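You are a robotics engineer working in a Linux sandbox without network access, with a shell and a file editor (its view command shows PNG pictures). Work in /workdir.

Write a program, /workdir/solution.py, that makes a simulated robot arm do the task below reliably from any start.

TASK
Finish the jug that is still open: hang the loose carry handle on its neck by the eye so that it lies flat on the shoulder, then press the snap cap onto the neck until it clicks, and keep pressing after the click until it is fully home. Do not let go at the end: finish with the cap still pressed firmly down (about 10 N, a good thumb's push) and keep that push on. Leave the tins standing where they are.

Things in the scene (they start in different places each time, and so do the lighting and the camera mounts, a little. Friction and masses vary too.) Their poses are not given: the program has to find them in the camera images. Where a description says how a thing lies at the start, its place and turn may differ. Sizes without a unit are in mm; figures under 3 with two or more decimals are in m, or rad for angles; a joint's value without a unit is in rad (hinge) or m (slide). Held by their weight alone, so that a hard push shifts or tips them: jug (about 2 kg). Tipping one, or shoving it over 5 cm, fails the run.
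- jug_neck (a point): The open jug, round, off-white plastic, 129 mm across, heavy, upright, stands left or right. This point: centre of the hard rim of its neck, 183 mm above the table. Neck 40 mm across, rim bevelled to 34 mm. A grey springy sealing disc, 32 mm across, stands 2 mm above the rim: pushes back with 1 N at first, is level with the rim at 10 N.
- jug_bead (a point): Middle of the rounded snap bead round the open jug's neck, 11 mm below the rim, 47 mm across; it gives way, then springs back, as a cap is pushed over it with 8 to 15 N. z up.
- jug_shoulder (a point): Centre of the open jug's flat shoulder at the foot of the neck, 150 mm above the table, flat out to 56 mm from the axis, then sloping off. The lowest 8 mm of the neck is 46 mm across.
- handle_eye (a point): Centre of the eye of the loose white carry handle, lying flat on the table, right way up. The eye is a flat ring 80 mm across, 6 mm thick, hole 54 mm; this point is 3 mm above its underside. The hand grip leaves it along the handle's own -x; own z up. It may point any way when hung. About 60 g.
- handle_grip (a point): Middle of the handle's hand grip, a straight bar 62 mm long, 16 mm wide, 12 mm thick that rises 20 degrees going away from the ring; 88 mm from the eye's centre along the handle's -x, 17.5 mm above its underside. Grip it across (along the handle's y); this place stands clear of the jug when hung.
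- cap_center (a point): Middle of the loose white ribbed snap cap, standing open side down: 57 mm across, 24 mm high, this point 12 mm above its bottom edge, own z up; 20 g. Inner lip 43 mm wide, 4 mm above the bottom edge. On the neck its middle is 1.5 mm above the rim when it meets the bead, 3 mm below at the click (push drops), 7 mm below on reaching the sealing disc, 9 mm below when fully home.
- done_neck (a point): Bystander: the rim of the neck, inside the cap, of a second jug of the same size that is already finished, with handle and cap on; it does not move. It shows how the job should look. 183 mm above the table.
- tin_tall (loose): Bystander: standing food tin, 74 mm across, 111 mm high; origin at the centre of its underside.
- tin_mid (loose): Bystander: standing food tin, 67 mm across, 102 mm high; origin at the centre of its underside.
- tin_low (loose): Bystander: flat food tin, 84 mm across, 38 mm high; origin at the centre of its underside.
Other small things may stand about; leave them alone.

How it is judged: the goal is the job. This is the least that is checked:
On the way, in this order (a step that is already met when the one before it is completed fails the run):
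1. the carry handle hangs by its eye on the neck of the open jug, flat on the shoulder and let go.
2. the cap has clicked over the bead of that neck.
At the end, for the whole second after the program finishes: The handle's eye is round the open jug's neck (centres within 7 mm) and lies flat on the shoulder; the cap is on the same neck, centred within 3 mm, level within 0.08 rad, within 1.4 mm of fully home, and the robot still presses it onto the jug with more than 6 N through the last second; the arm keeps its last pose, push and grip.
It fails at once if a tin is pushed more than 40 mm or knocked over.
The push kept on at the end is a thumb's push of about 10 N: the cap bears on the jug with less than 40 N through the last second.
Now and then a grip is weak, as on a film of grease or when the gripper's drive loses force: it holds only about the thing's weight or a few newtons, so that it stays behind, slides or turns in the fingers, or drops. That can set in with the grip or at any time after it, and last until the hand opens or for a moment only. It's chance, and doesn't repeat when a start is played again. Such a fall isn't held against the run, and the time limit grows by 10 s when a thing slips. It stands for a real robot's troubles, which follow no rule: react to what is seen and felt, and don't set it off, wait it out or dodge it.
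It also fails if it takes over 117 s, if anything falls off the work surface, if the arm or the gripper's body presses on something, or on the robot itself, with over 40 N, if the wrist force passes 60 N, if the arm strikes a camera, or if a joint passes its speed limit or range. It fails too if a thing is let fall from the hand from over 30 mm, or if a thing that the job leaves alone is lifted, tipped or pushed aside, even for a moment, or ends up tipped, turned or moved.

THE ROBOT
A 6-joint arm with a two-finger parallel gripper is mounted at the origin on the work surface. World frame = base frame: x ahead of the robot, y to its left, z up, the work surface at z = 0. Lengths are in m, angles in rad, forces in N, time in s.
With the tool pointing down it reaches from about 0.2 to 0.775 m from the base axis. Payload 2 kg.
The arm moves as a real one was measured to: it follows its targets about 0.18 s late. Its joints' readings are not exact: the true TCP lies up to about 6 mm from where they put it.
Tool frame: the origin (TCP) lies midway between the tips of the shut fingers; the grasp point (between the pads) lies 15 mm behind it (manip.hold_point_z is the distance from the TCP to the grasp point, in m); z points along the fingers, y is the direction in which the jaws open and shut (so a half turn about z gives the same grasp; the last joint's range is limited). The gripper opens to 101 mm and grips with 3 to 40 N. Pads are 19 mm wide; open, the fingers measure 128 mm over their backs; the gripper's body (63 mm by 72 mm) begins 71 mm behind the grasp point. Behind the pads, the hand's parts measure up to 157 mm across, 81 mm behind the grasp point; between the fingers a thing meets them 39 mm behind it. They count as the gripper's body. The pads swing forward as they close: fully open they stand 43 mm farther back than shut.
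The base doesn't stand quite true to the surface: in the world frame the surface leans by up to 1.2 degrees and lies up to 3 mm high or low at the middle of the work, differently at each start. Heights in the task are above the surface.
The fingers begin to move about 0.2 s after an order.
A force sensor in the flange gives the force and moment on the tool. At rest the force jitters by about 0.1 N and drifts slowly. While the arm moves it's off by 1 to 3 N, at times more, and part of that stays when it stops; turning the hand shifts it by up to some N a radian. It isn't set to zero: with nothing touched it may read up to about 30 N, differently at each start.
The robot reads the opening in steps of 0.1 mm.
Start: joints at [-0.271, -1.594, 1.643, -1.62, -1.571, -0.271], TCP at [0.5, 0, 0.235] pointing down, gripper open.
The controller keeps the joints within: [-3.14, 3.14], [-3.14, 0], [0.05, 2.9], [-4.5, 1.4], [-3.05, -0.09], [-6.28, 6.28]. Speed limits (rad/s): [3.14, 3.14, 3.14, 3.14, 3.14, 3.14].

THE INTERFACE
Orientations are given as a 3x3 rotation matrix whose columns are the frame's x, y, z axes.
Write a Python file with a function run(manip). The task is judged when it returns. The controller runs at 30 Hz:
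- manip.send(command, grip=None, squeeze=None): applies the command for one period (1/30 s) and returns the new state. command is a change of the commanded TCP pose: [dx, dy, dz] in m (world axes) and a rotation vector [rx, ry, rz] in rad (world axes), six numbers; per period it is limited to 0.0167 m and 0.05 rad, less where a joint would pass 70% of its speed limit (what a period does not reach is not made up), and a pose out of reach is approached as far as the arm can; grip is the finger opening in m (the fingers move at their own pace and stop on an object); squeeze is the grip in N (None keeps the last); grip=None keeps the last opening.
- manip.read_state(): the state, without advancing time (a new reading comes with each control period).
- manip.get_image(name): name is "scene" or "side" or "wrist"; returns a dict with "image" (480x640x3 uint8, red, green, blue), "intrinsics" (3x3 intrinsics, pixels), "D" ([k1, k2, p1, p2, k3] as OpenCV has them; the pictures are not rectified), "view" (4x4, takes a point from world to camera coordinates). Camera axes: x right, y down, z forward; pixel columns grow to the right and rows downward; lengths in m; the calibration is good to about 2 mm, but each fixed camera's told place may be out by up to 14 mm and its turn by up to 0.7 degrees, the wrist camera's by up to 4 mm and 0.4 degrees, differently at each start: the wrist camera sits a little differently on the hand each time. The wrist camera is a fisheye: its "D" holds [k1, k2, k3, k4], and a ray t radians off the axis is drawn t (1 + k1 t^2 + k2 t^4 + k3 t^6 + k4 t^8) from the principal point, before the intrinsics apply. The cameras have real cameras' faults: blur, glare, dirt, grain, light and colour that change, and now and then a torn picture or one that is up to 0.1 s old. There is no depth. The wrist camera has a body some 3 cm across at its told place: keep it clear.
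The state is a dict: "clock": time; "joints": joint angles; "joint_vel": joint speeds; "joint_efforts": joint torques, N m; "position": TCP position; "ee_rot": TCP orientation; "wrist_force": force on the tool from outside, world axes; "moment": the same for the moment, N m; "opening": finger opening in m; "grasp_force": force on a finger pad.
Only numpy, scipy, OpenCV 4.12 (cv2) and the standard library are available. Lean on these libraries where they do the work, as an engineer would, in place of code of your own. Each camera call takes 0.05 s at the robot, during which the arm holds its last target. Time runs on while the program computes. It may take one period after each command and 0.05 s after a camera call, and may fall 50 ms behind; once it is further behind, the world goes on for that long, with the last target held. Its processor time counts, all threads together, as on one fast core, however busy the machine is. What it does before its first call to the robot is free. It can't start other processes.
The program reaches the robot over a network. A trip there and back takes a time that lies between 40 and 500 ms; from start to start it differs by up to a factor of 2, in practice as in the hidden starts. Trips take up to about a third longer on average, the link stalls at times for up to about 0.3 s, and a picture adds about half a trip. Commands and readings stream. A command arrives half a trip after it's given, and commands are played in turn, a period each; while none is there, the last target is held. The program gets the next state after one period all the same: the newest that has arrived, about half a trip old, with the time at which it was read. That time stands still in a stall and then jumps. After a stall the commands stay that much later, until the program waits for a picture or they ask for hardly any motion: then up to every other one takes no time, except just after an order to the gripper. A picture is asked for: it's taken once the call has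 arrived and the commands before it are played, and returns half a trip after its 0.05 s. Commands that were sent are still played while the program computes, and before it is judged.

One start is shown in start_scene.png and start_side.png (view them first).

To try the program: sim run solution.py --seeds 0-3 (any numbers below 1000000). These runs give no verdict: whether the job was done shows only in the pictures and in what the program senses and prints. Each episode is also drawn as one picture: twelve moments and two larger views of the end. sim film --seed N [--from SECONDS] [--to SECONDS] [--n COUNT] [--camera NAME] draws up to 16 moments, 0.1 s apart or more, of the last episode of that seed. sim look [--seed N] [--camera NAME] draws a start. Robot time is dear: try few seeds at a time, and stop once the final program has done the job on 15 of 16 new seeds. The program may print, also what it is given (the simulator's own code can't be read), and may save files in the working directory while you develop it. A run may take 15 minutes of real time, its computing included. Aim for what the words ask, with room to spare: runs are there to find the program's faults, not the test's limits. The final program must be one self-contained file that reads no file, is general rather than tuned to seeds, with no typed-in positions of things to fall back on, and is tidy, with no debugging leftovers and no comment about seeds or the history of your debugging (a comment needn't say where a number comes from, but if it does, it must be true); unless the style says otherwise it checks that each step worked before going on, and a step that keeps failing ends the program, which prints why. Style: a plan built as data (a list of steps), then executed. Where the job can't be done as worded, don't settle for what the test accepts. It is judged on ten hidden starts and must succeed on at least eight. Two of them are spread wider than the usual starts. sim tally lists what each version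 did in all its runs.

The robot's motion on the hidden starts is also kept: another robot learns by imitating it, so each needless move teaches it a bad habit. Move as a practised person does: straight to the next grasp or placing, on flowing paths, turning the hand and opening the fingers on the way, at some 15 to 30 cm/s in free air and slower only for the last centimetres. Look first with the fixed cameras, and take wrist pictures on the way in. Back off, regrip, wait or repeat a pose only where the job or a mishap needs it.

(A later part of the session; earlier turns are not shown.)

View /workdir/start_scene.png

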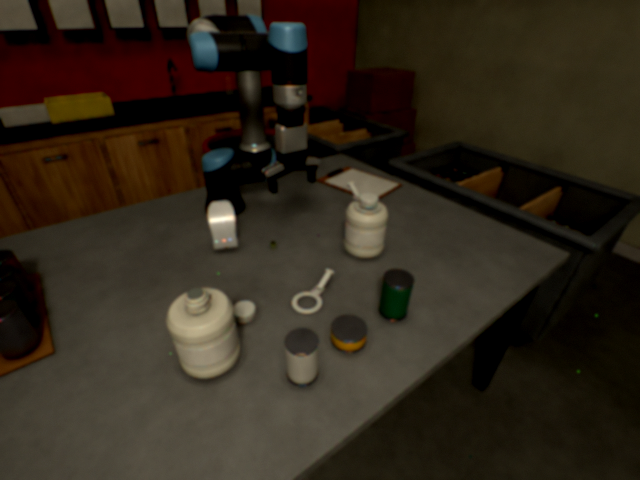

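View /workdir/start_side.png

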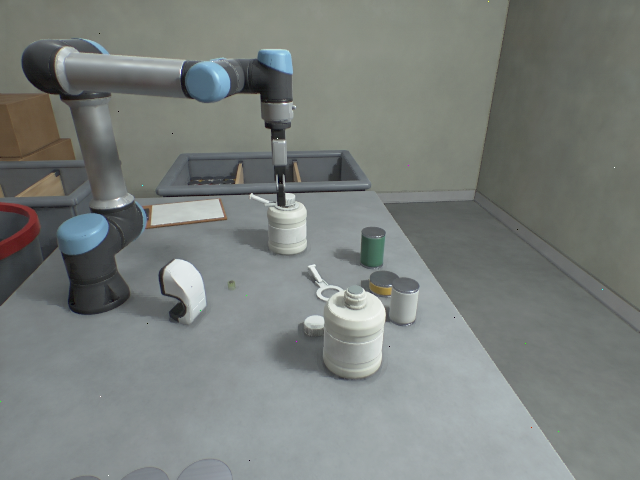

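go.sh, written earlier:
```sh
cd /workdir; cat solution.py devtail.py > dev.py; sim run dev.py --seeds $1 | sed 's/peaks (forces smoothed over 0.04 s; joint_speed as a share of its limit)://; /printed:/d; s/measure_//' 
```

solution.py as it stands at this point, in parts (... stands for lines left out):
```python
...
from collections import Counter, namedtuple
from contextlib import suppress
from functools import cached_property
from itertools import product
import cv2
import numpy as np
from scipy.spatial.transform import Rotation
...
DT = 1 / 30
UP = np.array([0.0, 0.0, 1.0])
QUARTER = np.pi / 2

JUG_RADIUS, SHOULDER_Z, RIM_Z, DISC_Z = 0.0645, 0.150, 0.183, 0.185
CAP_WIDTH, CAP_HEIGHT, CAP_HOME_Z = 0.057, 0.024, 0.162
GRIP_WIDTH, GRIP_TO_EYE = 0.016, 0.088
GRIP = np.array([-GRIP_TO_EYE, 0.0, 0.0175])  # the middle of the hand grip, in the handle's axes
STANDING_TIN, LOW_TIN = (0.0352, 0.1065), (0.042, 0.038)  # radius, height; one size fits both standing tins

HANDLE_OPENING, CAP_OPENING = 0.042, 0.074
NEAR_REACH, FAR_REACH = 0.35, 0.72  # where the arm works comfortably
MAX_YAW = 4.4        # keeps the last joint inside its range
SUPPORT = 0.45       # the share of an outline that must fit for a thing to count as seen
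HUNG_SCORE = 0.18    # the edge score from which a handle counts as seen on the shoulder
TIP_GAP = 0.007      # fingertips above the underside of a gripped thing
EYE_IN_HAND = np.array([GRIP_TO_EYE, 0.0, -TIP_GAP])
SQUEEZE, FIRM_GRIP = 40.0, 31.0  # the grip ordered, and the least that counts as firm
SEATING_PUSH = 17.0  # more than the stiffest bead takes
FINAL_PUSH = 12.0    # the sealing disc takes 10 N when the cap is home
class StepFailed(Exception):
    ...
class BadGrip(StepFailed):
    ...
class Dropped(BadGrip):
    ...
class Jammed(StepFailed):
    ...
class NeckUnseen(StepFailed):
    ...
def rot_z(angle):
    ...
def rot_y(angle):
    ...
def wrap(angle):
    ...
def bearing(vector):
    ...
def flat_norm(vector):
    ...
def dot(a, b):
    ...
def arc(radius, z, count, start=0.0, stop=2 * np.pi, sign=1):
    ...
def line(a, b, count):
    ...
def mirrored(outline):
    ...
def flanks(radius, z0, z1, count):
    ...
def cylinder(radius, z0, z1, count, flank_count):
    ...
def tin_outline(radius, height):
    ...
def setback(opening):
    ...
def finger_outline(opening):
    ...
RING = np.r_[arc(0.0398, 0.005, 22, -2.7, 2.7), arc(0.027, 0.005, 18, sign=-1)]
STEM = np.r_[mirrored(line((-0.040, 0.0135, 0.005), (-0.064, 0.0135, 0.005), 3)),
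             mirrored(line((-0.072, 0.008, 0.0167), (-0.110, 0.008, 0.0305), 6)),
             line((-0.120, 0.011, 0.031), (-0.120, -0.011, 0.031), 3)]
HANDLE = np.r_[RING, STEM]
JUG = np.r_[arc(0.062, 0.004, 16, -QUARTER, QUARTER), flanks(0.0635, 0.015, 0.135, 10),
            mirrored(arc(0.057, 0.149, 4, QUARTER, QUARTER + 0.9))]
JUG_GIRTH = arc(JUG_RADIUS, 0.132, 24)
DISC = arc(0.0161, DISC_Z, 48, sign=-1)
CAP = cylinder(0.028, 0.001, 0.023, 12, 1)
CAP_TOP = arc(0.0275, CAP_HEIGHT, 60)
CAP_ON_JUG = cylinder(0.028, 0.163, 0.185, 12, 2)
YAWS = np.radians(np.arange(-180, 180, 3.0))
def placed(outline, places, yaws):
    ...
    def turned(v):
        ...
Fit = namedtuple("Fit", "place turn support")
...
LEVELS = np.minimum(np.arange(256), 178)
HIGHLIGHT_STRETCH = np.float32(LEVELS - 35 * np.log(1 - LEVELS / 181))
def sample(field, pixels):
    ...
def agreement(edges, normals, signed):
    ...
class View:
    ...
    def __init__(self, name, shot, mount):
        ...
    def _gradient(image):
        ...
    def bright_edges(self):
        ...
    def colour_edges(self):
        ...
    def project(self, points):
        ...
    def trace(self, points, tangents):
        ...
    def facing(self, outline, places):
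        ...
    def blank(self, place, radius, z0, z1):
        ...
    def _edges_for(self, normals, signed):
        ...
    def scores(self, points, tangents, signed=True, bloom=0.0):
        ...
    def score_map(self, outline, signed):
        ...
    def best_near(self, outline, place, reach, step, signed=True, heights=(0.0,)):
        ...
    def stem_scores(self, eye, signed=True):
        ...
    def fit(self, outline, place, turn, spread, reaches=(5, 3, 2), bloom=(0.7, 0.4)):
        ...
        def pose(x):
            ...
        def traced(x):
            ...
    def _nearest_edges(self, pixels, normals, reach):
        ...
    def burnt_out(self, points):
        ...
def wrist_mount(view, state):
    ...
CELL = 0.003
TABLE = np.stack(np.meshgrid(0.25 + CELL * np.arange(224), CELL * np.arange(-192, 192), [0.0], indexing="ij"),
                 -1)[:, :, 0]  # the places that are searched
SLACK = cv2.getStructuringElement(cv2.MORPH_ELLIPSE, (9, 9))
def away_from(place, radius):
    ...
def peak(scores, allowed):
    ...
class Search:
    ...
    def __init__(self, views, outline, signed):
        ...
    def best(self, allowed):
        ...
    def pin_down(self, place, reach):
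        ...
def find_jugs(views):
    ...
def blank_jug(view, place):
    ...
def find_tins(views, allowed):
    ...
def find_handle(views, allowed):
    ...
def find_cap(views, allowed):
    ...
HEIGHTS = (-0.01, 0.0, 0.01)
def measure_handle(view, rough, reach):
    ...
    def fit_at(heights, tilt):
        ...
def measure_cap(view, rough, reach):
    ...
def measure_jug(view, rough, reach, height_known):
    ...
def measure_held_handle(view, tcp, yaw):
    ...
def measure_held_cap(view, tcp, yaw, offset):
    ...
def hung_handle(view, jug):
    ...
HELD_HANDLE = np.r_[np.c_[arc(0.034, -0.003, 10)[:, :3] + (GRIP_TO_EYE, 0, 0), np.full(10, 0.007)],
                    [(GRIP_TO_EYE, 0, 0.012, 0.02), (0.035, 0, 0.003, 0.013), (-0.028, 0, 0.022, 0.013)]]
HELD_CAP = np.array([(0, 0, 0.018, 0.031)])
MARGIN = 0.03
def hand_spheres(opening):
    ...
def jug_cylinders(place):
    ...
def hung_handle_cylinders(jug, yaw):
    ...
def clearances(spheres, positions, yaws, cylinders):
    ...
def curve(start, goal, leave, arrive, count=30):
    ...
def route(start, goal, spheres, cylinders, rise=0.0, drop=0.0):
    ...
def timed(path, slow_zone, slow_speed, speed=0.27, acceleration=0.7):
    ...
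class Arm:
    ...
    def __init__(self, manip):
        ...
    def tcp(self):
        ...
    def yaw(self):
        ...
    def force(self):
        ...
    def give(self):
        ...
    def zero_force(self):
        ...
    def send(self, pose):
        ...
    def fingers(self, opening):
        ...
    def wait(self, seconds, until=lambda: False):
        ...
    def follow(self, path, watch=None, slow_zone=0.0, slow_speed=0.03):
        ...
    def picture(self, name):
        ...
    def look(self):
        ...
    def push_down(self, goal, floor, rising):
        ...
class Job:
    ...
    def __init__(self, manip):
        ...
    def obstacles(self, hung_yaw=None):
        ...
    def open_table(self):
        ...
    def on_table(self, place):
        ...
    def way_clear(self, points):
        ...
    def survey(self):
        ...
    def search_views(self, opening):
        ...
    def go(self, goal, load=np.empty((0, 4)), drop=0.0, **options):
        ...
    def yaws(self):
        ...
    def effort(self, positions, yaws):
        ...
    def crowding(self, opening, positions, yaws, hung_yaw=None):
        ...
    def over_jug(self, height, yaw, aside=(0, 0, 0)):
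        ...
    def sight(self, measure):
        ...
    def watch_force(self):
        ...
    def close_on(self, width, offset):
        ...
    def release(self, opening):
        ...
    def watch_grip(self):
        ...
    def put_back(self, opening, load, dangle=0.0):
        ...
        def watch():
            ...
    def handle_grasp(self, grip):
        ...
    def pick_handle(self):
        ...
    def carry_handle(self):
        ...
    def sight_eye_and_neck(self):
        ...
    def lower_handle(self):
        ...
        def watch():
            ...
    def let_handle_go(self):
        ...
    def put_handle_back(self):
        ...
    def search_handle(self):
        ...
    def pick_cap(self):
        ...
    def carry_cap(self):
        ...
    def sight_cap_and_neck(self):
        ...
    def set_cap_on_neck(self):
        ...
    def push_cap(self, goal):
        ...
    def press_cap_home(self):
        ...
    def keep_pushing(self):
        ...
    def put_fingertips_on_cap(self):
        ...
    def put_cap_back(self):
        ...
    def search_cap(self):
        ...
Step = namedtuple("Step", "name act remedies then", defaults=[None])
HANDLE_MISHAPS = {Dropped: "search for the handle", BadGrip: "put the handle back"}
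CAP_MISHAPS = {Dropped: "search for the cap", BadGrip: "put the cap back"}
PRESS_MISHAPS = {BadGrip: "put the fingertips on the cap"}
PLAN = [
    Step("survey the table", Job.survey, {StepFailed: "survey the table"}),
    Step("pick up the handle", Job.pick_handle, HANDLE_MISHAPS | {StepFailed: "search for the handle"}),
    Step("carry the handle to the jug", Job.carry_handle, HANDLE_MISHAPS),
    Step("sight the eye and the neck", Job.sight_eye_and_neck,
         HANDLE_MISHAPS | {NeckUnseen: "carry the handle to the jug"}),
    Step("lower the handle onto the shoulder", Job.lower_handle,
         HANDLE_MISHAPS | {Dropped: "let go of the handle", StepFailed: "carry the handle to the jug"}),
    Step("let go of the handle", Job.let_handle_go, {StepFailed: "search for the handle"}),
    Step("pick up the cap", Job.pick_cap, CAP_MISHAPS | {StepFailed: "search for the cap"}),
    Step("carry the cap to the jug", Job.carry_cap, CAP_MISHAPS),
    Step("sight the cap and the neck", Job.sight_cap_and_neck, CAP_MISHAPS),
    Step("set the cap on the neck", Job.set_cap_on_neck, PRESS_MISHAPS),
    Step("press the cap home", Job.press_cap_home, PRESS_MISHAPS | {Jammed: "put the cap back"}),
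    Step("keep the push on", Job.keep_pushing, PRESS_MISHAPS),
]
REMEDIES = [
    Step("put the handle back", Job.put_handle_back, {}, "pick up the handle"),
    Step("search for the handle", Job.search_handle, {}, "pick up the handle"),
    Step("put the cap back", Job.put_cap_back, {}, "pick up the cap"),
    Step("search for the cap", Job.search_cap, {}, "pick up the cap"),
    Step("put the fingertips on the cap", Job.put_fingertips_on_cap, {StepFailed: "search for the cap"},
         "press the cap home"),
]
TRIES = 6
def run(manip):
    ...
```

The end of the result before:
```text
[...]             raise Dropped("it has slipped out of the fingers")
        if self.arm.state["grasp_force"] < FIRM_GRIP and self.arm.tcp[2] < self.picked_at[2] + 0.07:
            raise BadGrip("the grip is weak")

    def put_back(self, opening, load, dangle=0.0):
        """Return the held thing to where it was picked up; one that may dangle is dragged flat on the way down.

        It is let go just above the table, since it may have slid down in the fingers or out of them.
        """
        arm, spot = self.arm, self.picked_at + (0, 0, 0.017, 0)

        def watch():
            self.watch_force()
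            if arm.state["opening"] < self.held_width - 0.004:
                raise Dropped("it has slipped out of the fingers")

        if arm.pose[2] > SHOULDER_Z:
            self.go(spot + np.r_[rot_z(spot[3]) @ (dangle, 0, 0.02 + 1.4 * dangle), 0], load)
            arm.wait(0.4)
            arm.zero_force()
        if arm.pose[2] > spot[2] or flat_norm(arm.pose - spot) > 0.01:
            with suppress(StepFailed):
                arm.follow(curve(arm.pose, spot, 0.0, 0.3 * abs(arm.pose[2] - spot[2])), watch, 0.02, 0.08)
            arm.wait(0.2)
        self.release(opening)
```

```bash
cd /workdir && cat > t14.py <<'E'
from solution import *
import pickle
np.set_printoptions(precision=3,suppress=True,linewidth=200)
class M:
    def __init__(s,d): s.d=d
    def read_state(s): return s.d['state']
    def get_image(s,n): return s.d[n]
for s in (5,16):
    d=pickle.load(open(f'data/st{s}.pkl','rb'))
    j=Job(M(d));j.survey()
    p=j.handle_grasp(j.eye+rot_z(j.handle_yaw)@GRIP);g=clearances(hand_spheres(.042),p[None,:3],p[None,3],j.obstacles())[0]
    print(p,j.eye,j.cap);print(j.obstacles());print(g)
    if s==5: cv2.imwrite('pics/z.png',np.hstack([d[n]['image'] for n in('scene','side','wrist')])[...,::-1])
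E
python3 t14.py
```

View /workdir/pics/z.png

```text
[ 0.674  0.078  0.01  -2.304] [0.615 0.012 0.003] [ 0.544 -0.117  0.002]
[[ 0.489 -0.297  0.065  0.     0.15 ]
 [ 0.489 -0.297  0.029  0.     0.187]
 [ 0.623  0.289  0.065  0.004  0.154]
 [ 0.623  0.289  0.029  0.004  0.191]
 [ 0.623  0.289  0.122  0.159  0.19 ]
 [ 0.786 -0.145  0.037  0.     0.112]
 [ 0.74   0.037  0.044  0.     0.045]
 [ 0.758  0.199  0.037  0.     0.112]]
[[ 0.335  0.37   0.164  0.2    0.168  0.175 -0.005  0.105]
 [ 0.335  0.37   0.164  0.2    0.154  0.175 -0.005  0.105]
 [ 0.328  0.363  0.163  0.198  0.135  0.164  0.005  0.1  ]
 [ 0.35   0.385  0.118  0.154  0.142  0.227  0.05   0.098]
 [ 0.35   0.385  0.118  0.154  0.124  0.227  0.05   0.098]
 [ 0.345  0.381  0.108  0.144  0.096  0.225  0.052  0.092]
 [ 0.307  0.343  0.107  0.142  0.054  0.167  0.045  0.066]
 [ 0.308  0.343  0.109  0.142  0.049  0.177  0.093  0.083]
 [ 0.256  0.289  0.183  0.217  0.124  0.197  0.143  0.186]]
[0.698 0.123 0.004 2.409] [ 0.632  0.182 -0.003] [ 0.543 -0.031  0.001]
[[ 0.452 -0.261  0.065  0.002  0.152]
 [ 0.452 -0.261  0.029  0.002  0.189]
 [ 0.623  0.329  0.065 -0.002  0.148]
 [ 0.623  0.329  0.029 -0.002  0.185]
 [ 0.623  0.329  0.122  0.153  0.184]
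 [ 0.794  0.006  0.037  0.     0.111]
 [ 0.735 -0.169  0.044  0.     0.042]
 [ 0.8    0.113  0.037  0.     0.109]]
[[ 0.352  0.387  0.157  0.192  0.163  0.101  0.221  0.072]
 [ 0.352  0.387  0.157  0.192  0.148  0.101  0.221  0.072]
 [ 0.341  0.376  0.154  0.189  0.127  0.095  0.213  0.07 ]
 [ 0.407  0.442  0.131  0.166  0.148  0.109  0.257  0.04 ]
 [ 0.407  0.442  0.131  0.166  0.131  0.109  0.257  0.04 ]
 [ 0.406  0.441  0.123  0.159  0.105  0.105  0.256  0.032]
 [ 0.345  0.381  0.108  0.144  0.055  0.069  0.218  0.022]
 [ 0.346  0.381  0.111  0.144  0.051  0.085  0.237  0.047]
 [ 0.402  0.437  0.061  0.09  -0.003  0.19   0.331  0.133]]
```

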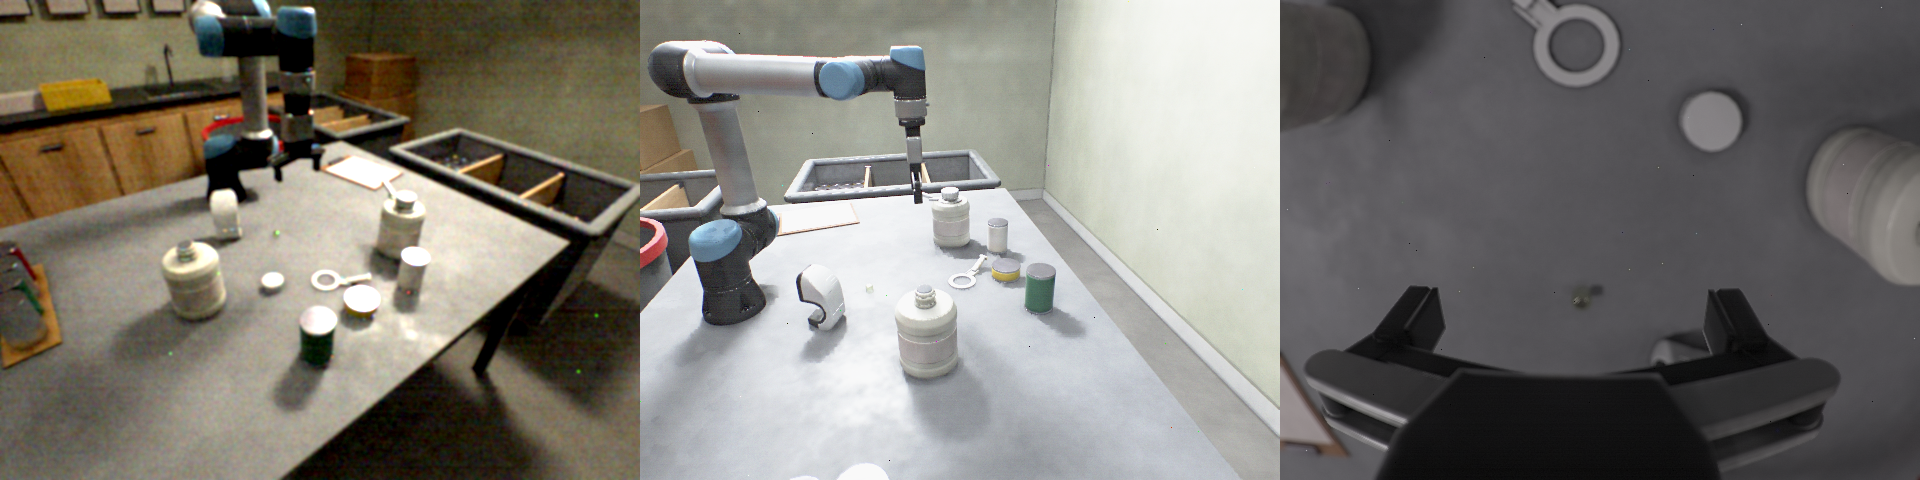

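```bash
cd /workdir && sed -i 's/^HANDLE_OPENING, CAP_OPENING = 0.042, 0.074/HANDLE_OPENING, CAP_OPENING = 0.033, 0.074/' solution.py && bash go.sh 5
```

```text
seed 5: ran (35.93 s, 1.44 s of it while the program computed)
   {'wrist_N': 24.43, 'joint_speed': 0.41}
    0.0 pick_handle
        #3 handle [0.6155 0.012  0.0028] d [ 0.7 -0.3  0.1] pitch 0.00 sup 0.82
        #4 jug [ 0.4867 -0.2992 -0.0018] d [-2.6 -2.8 -2.6] pitch -0.00 sup 1.00
        #4 held_handle [ 0.4242 -0.2481  0.2165] d [86.8 -0.3 -6.3] pitch 0.02 sup 0.49
        #5 jug [ 0.487  -0.2994 -0.001 ] d [ 0.4 -0.2  0. ] pitch -0.00 sup 0.92
        #5 hung 0.31 dyaw 0.04 felt True seat err -1.5
    12.0 pick_cap
        #6 cap [ 0.5443 -0.1164  0.0015] d [0.5 0.1 0.4] pitch 0.00 sup 0.92
    Could not carry the cap to the jug: the grip is weak. Next: put the cap back.
    16.4 put_cap_back
    16.9 pick_cap
        #7 cap [ 0.5444 -0.1167  0.0016] d [ 0.1 -0.2  0.5] pitch 0.00 sup 0.90
    Could not carry the cap to the jug: the grip is weak. Next: put the cap back.
    20.3 put_cap_back
    20.8 pick_cap
        #8 cap [ 0.5447 -0.1168  0.0015] d [ 0.3 -0.1  0.4] pitch 0.00 sup 0.90
        #9 jug [ 0.4862 -0.2992 -0.0011] d [-0.8  0.2 -0.1] pitch -0.00 sup 0.92
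        #9 held_cap [ 0.4873 -0.2408  0.2094] d [-0.1 -0.6  3.4] pitch 0.00 sup 0.77
    27.3 press_cap_home
    Done: the cap is home and held down with 12 N.
      after: Fz 11.9..12.4 lat 1.1 tcp-jug [  0.3  -0.6 159.1] held [-0.0001 -0.0006  0.0034] log 36984
seed 5 drawn, picture: /workdir/pics/film_66_5.png
1 run
```

```bash
cd /workdir && sim run solution.py --seeds 100-107
```

```text
seed 100: ran (27.74 s, 1.85 s of it while the program computed)
  peaks (forces smoothed over 0.04 s; joint_speed as a share of its limit): {'wrist_N': 23.51, 'joint_speed': 0.32}
  printed:
    Done: the cap is home and held down with 13 N.
seed 101: ran (27.29 s, 1.39 s of it while the program computed)
  peaks (forces smoothed over 0.04 s; joint_speed as a share of its limit): {'wrist_N': 25.08, 'joint_speed': 0.24}
  printed:
    Done: the cap is home and held down with 13 N.
seed 102: ran (23.56 s, 0.97 s of it while the program computed)
  peaks (forces smoothed over 0.04 s; joint_speed as a share of its limit): {'wrist_N': 24.99, 'joint_speed': 0.37}
  printed:
    Done: the cap is home and held down with 12 N.
seed 103: ran (27.02 s, 1.49 s of it while the program computed)
  peaks (forces smoothed over 0.04 s; joint_speed as a share of its limit): {'wrist_N': 25.35, 'joint_speed': 0.36}
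  printed:
    Done: the cap is home and held down with 12 N.
seed 104: ran (26.2 s, 1.29 s of it while the program computed)
  peaks (forces smoothed over 0.04 s; joint_speed as a share of its limit): {'wrist_N': 23.88, 'joint_speed': 0.43}
  printed:
    Done: the cap is home and held down with 13 N.
seed 105: ran (26.51 s, 1.38 s of it while the program computed)
  peaks (forces smoothed over 0.04 s; joint_speed as a share of its limit): {'wrist_N': 25.35, 'joint_speed': 0.39}
  printed:
    Done: the cap is home and held down with 13 N.
seed 106: ran (29.27 s, 1.48 s of it while the program computed)
  peaks (forces smoothed over 0.04 s; joint_speed as a share of its limit): {'wrist_N': 25.38, 'joint_speed': 0.42}
  printed:
    Could not carry the handle to the jug: the grip is weak. Next: put the handle back.
    Done: the cap is home and held down with 13 N.
seed 107: ran (31.83 s, 1.24 s of it while the program computed)
  peaks (forces smoothed over 0.04 s; joint_speed as a share of its limit): {'wrist_N': 23.75, 'joint_speed': 0.4}
  printed:
    Could not carry the handle to the jug: the grip is weak. Next: put the handle back.
    Done: the cap is home and held down with 12 N.
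seed 100 drawn, picture: /workdir/pics/film_74_100.png
seed 101 drawn, picture: /workdir/pics/film_74_101.png
seed 102 drawn, picture: /workdir/pics/film_74_102.png
seed 103 drawn, picture: /workdir/pics/film_74_103.png
seed 104 drawn, picture: /workdir/pics/film_74_104.png
seed 105 drawn, picture: /workdir/pics/film_74_105.png
seed 106 drawn, picture: /workdir/pics/film_74_106.png
seed 107 drawn, picture: /workdir/pics/film_74_107.png
8 run
```

```bash
cd /workdir && sim run solution.py --seeds 108-115; python3 -c "
import cv2;print(cv2.imread('pics/film_74_100.png').shape)"
```

View /workdir/pics/film_74_100.png

```text
seed 108: ran (33.72 s, 1.42 s of it while the program computed)
  peaks (forces smoothed over 0.04 s; joint_speed as a share of its limit): {'wrist_N': 24.03, 'joint_speed': 0.31}
  printed:
    Could not carry the cap to the jug: the grip is weak. Next: put the cap back.
    Could not carry the cap to the jug: the grip is weak. Next: put the cap back.
    Done: the cap is home and held down with 12 N.
seed 109: ran (26.82 s, 1.35 s of it while the program computed)
  peaks (forces smoothed over 0.04 s; joint_speed as a share of its limit): {'wrist_N': 25.95, 'joint_speed': 0.36}
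  printed:
    Done: the cap is home and held down with 12 N.
seed 110: ran (23.64 s, 1.13 s of it while the program computed)
  peaks (forces smoothed over 0.04 s; joint_speed as a share of its limit): {'wrist_N': 25.01, 'joint_speed': 0.41}
  printed:
    Done: the cap is home and held down with 12 N.
seed 111: ran (25.18 s, 2.11 s of it while the program computed)
  peaks (forces smoothed over 0.04 s; joint_speed as a share of its limit): {'wrist_N': 24.98, 'joint_speed': 0.38}
  printed:
    Done: the cap is home and held down with 12 N.
seed 112: ran (35.65 s, 1.86 s of it while the program computed)
  peaks (forces smoothed over 0.04 s; joint_speed as a share of its limit): {'wrist_N': 24.6, 'joint_speed': 0.42}
  printed:
    Could not pick up the cap: the cap does not show where it was expected. Next: search for the cap.
    Done: the cap is home and held down with 12 N.
seed 113: ran (25.87 s, 1.6 s of it while the program computed)
  peaks (forces smoothed over 0.04 s; joint_speed as a share of its limit): {'wrist_N': 24.26, 'joint_speed': 0.35}
  printed:
    Done: the cap is home and held down with 12 N.
seed 114: ran (25.09 s, 1.27 s of it while the program computed)
  peaks (forces smoothed over 0.04 s; joint_speed as a share of its limit): {'wrist_N': 24.51, 'joint_speed': 0.42}
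  printed:
    Done: the cap is home and held down with 13 N.
seed 115: ran (26.58 s, 1.91 s of it while the program computed)
  peaks (forces smoothed over 0.04 s; joint_speed as a share of its limit): {'wrist_N': 25.5, 'joint_speed': 0.26}
  printed:
    Done: the cap is home and held down with 13 N.
seed 108 drawn, picture: /workdir/pics/film_82_108.png
seed 109 drawn, picture: /workdir/pics/film_82_109.png
seed 110 drawn, picture: /workdir/pics/film_82_110.png
seed 111 drawn, picture: /workdir/pics/film_82_111.png
seed 112 drawn, picture: /workdir/pics/film_82_112.png
seed 113 drawn, picture: /workdir/pics/film_82_113.png
seed 114 drawn, picture: /workdir/pics/film_82_114.png
seed 115 drawn, picture: /workdir/pics/film_82_115.png
8 run
(1125, 1200, 3)
```

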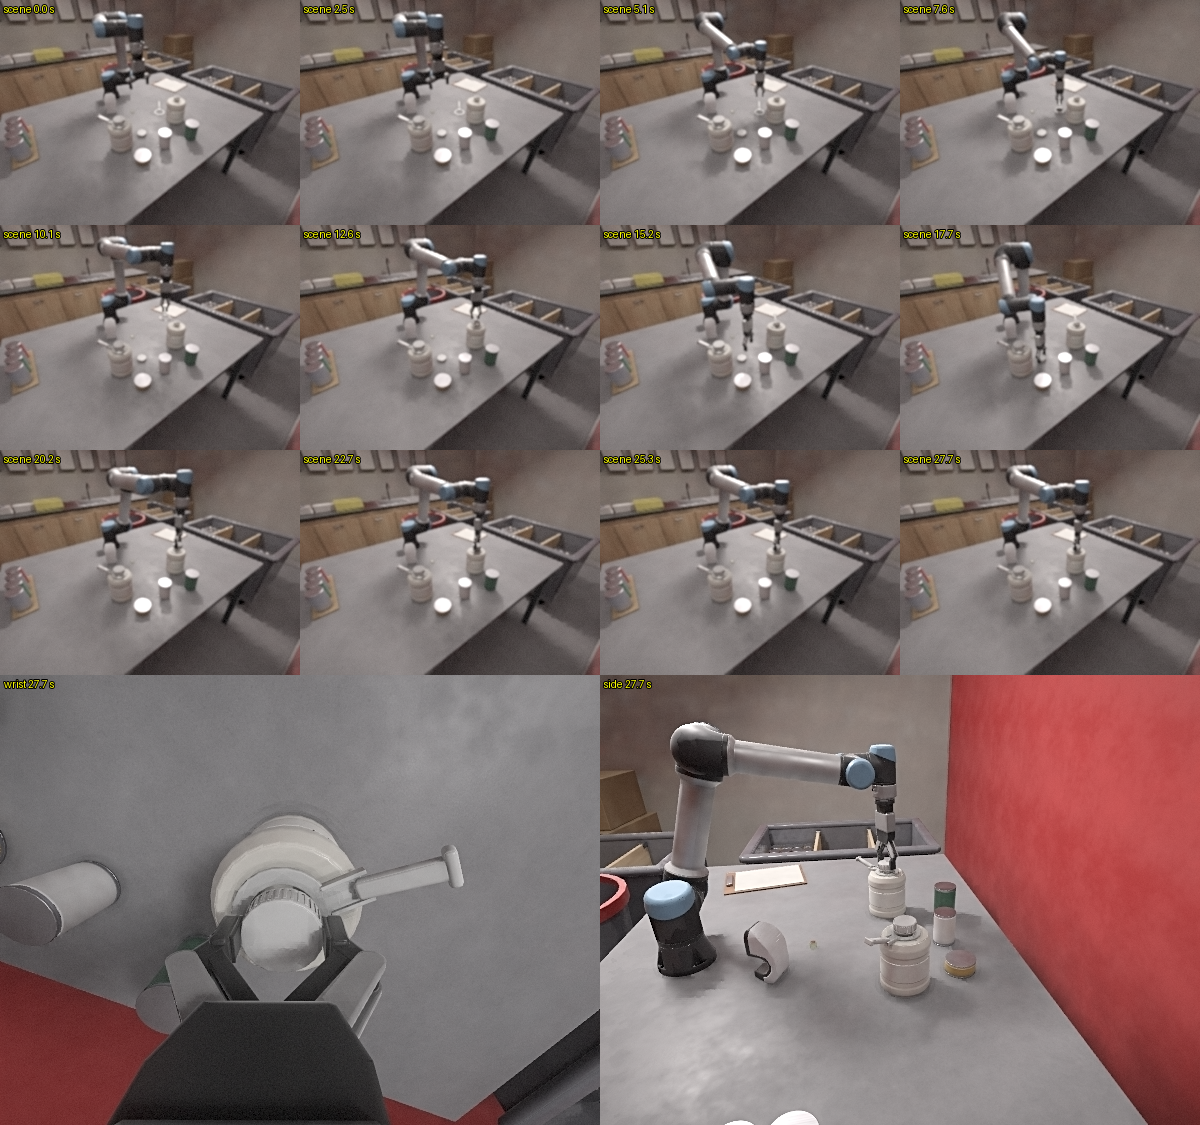

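```bash
cd /workdir && python3 -c "
import cv2,glob,numpy as np
f=[glob.glob(f'pics/film_*_{s}.png')[0] for s in range(100,116)]
t=[cv2.imread(x)[675:,:600][90:370,80:520] for x in f]
for i,x in enumerate(t): t[i]=cv2.putText(x.copy(),str(100+i),(5,20),0,.7,(0,255,255),2)
cv2.imwrite('pics/z.png',np.vstack([np.hstack(t[i:i+4]) for i in range(0,16,4)]))"; sim tally | tail -3
```

View /workdir/pics/z.png

View /workdir/pics/film_82_112.png

```text
version 20, devf.py: 1 runs, on seeds 11; peak wrist force 25 N, highest fall 71 mm, largest shift of a thing to be left alone 0 mm
version 21, dev.py: 1 runs, on seeds 5; peak wrist force 24 N, highest fall 0 mm, largest shift of a thing to be left alone 0 mm
version 22, solution.py as it stands: 16 runs, on seeds 100-115; peak wrist force 26 N, highest fall 1 mm, largest shift of a thing to be left alone 0 mm
```

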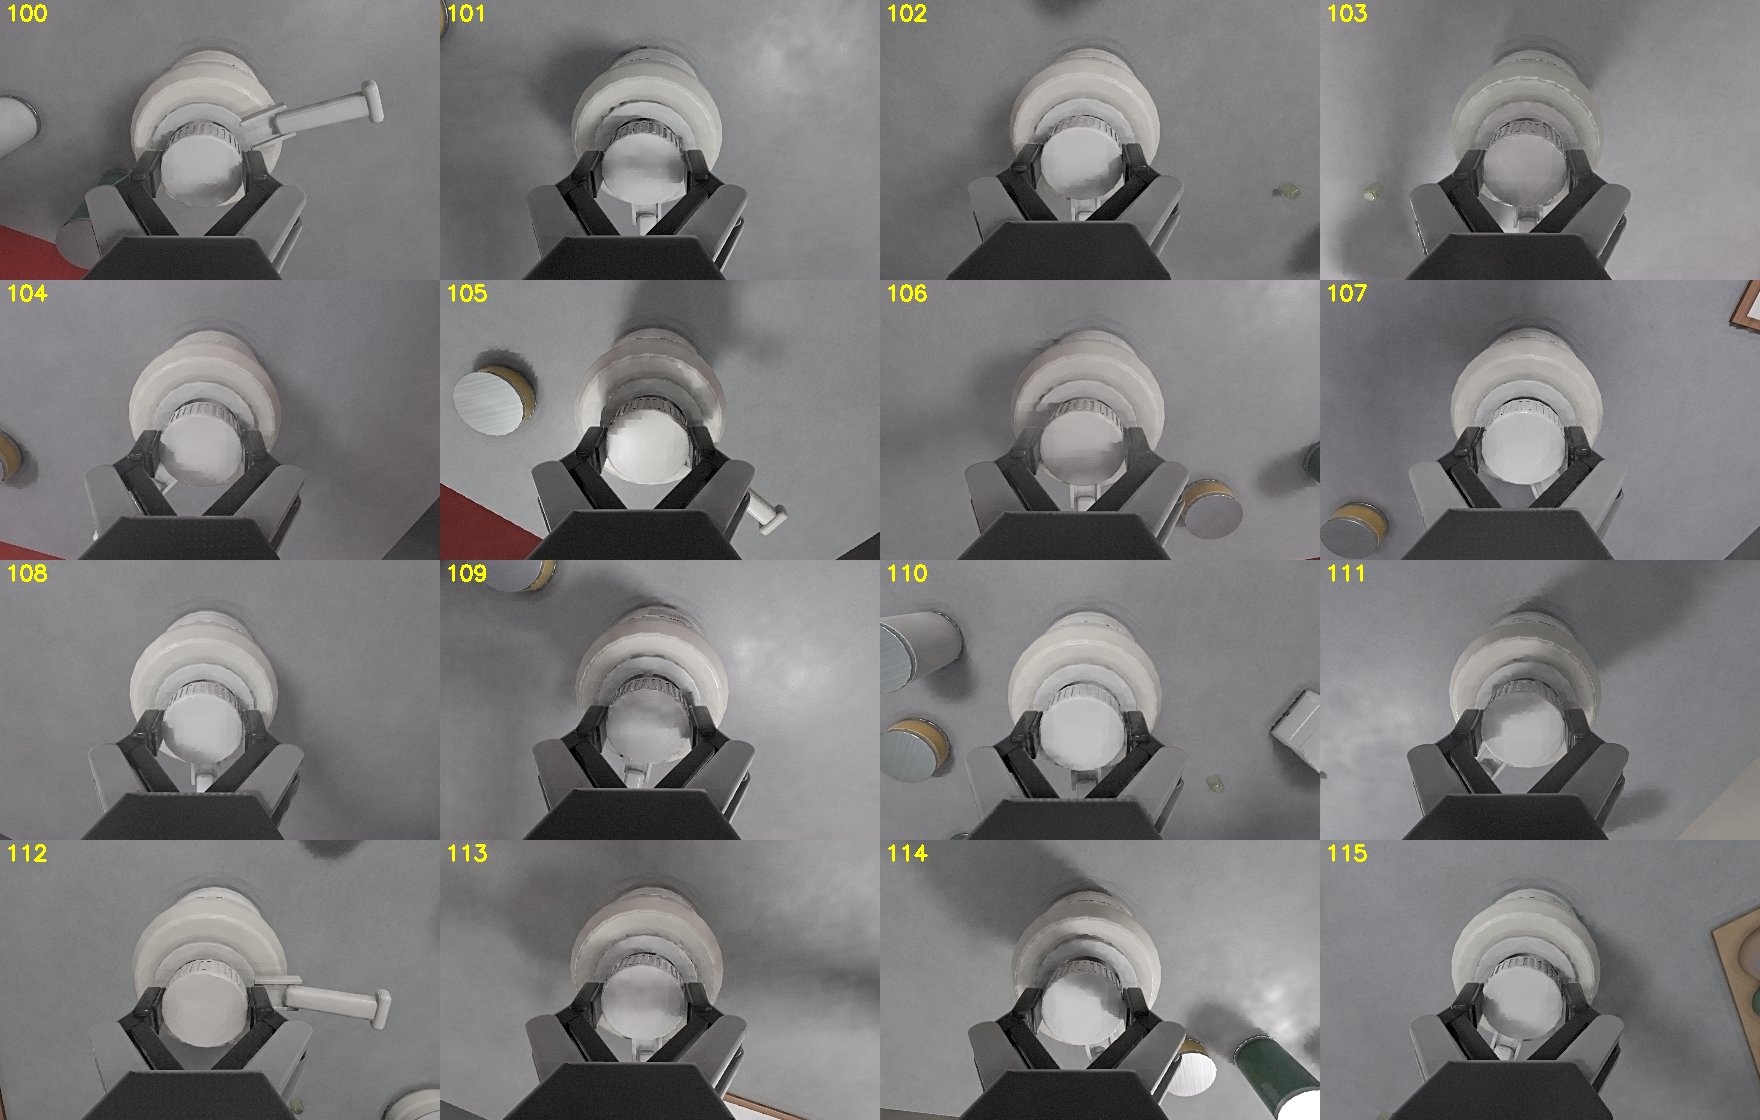

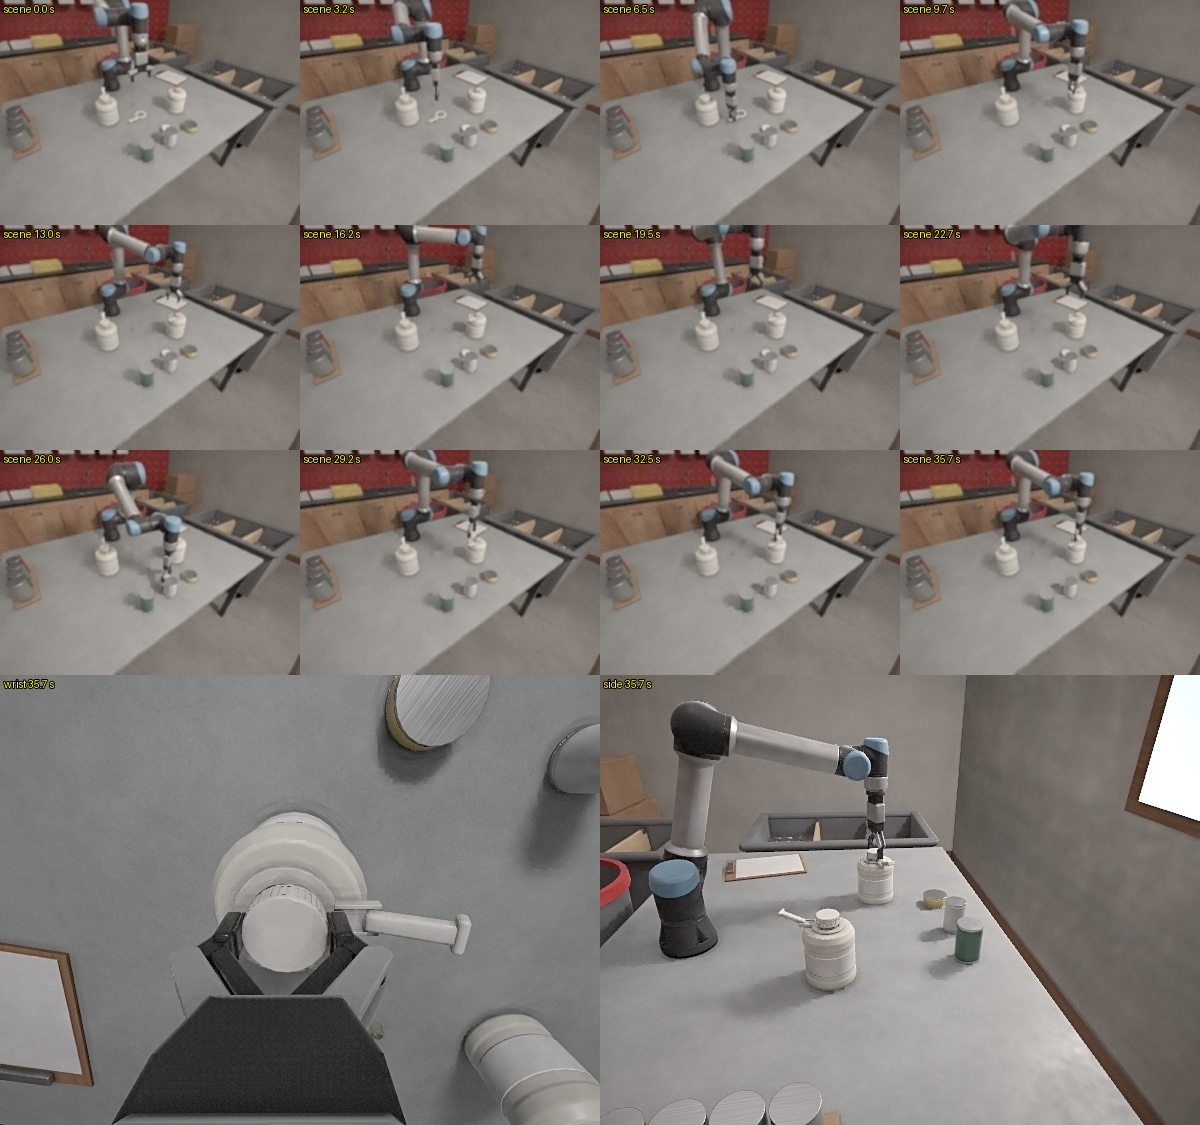

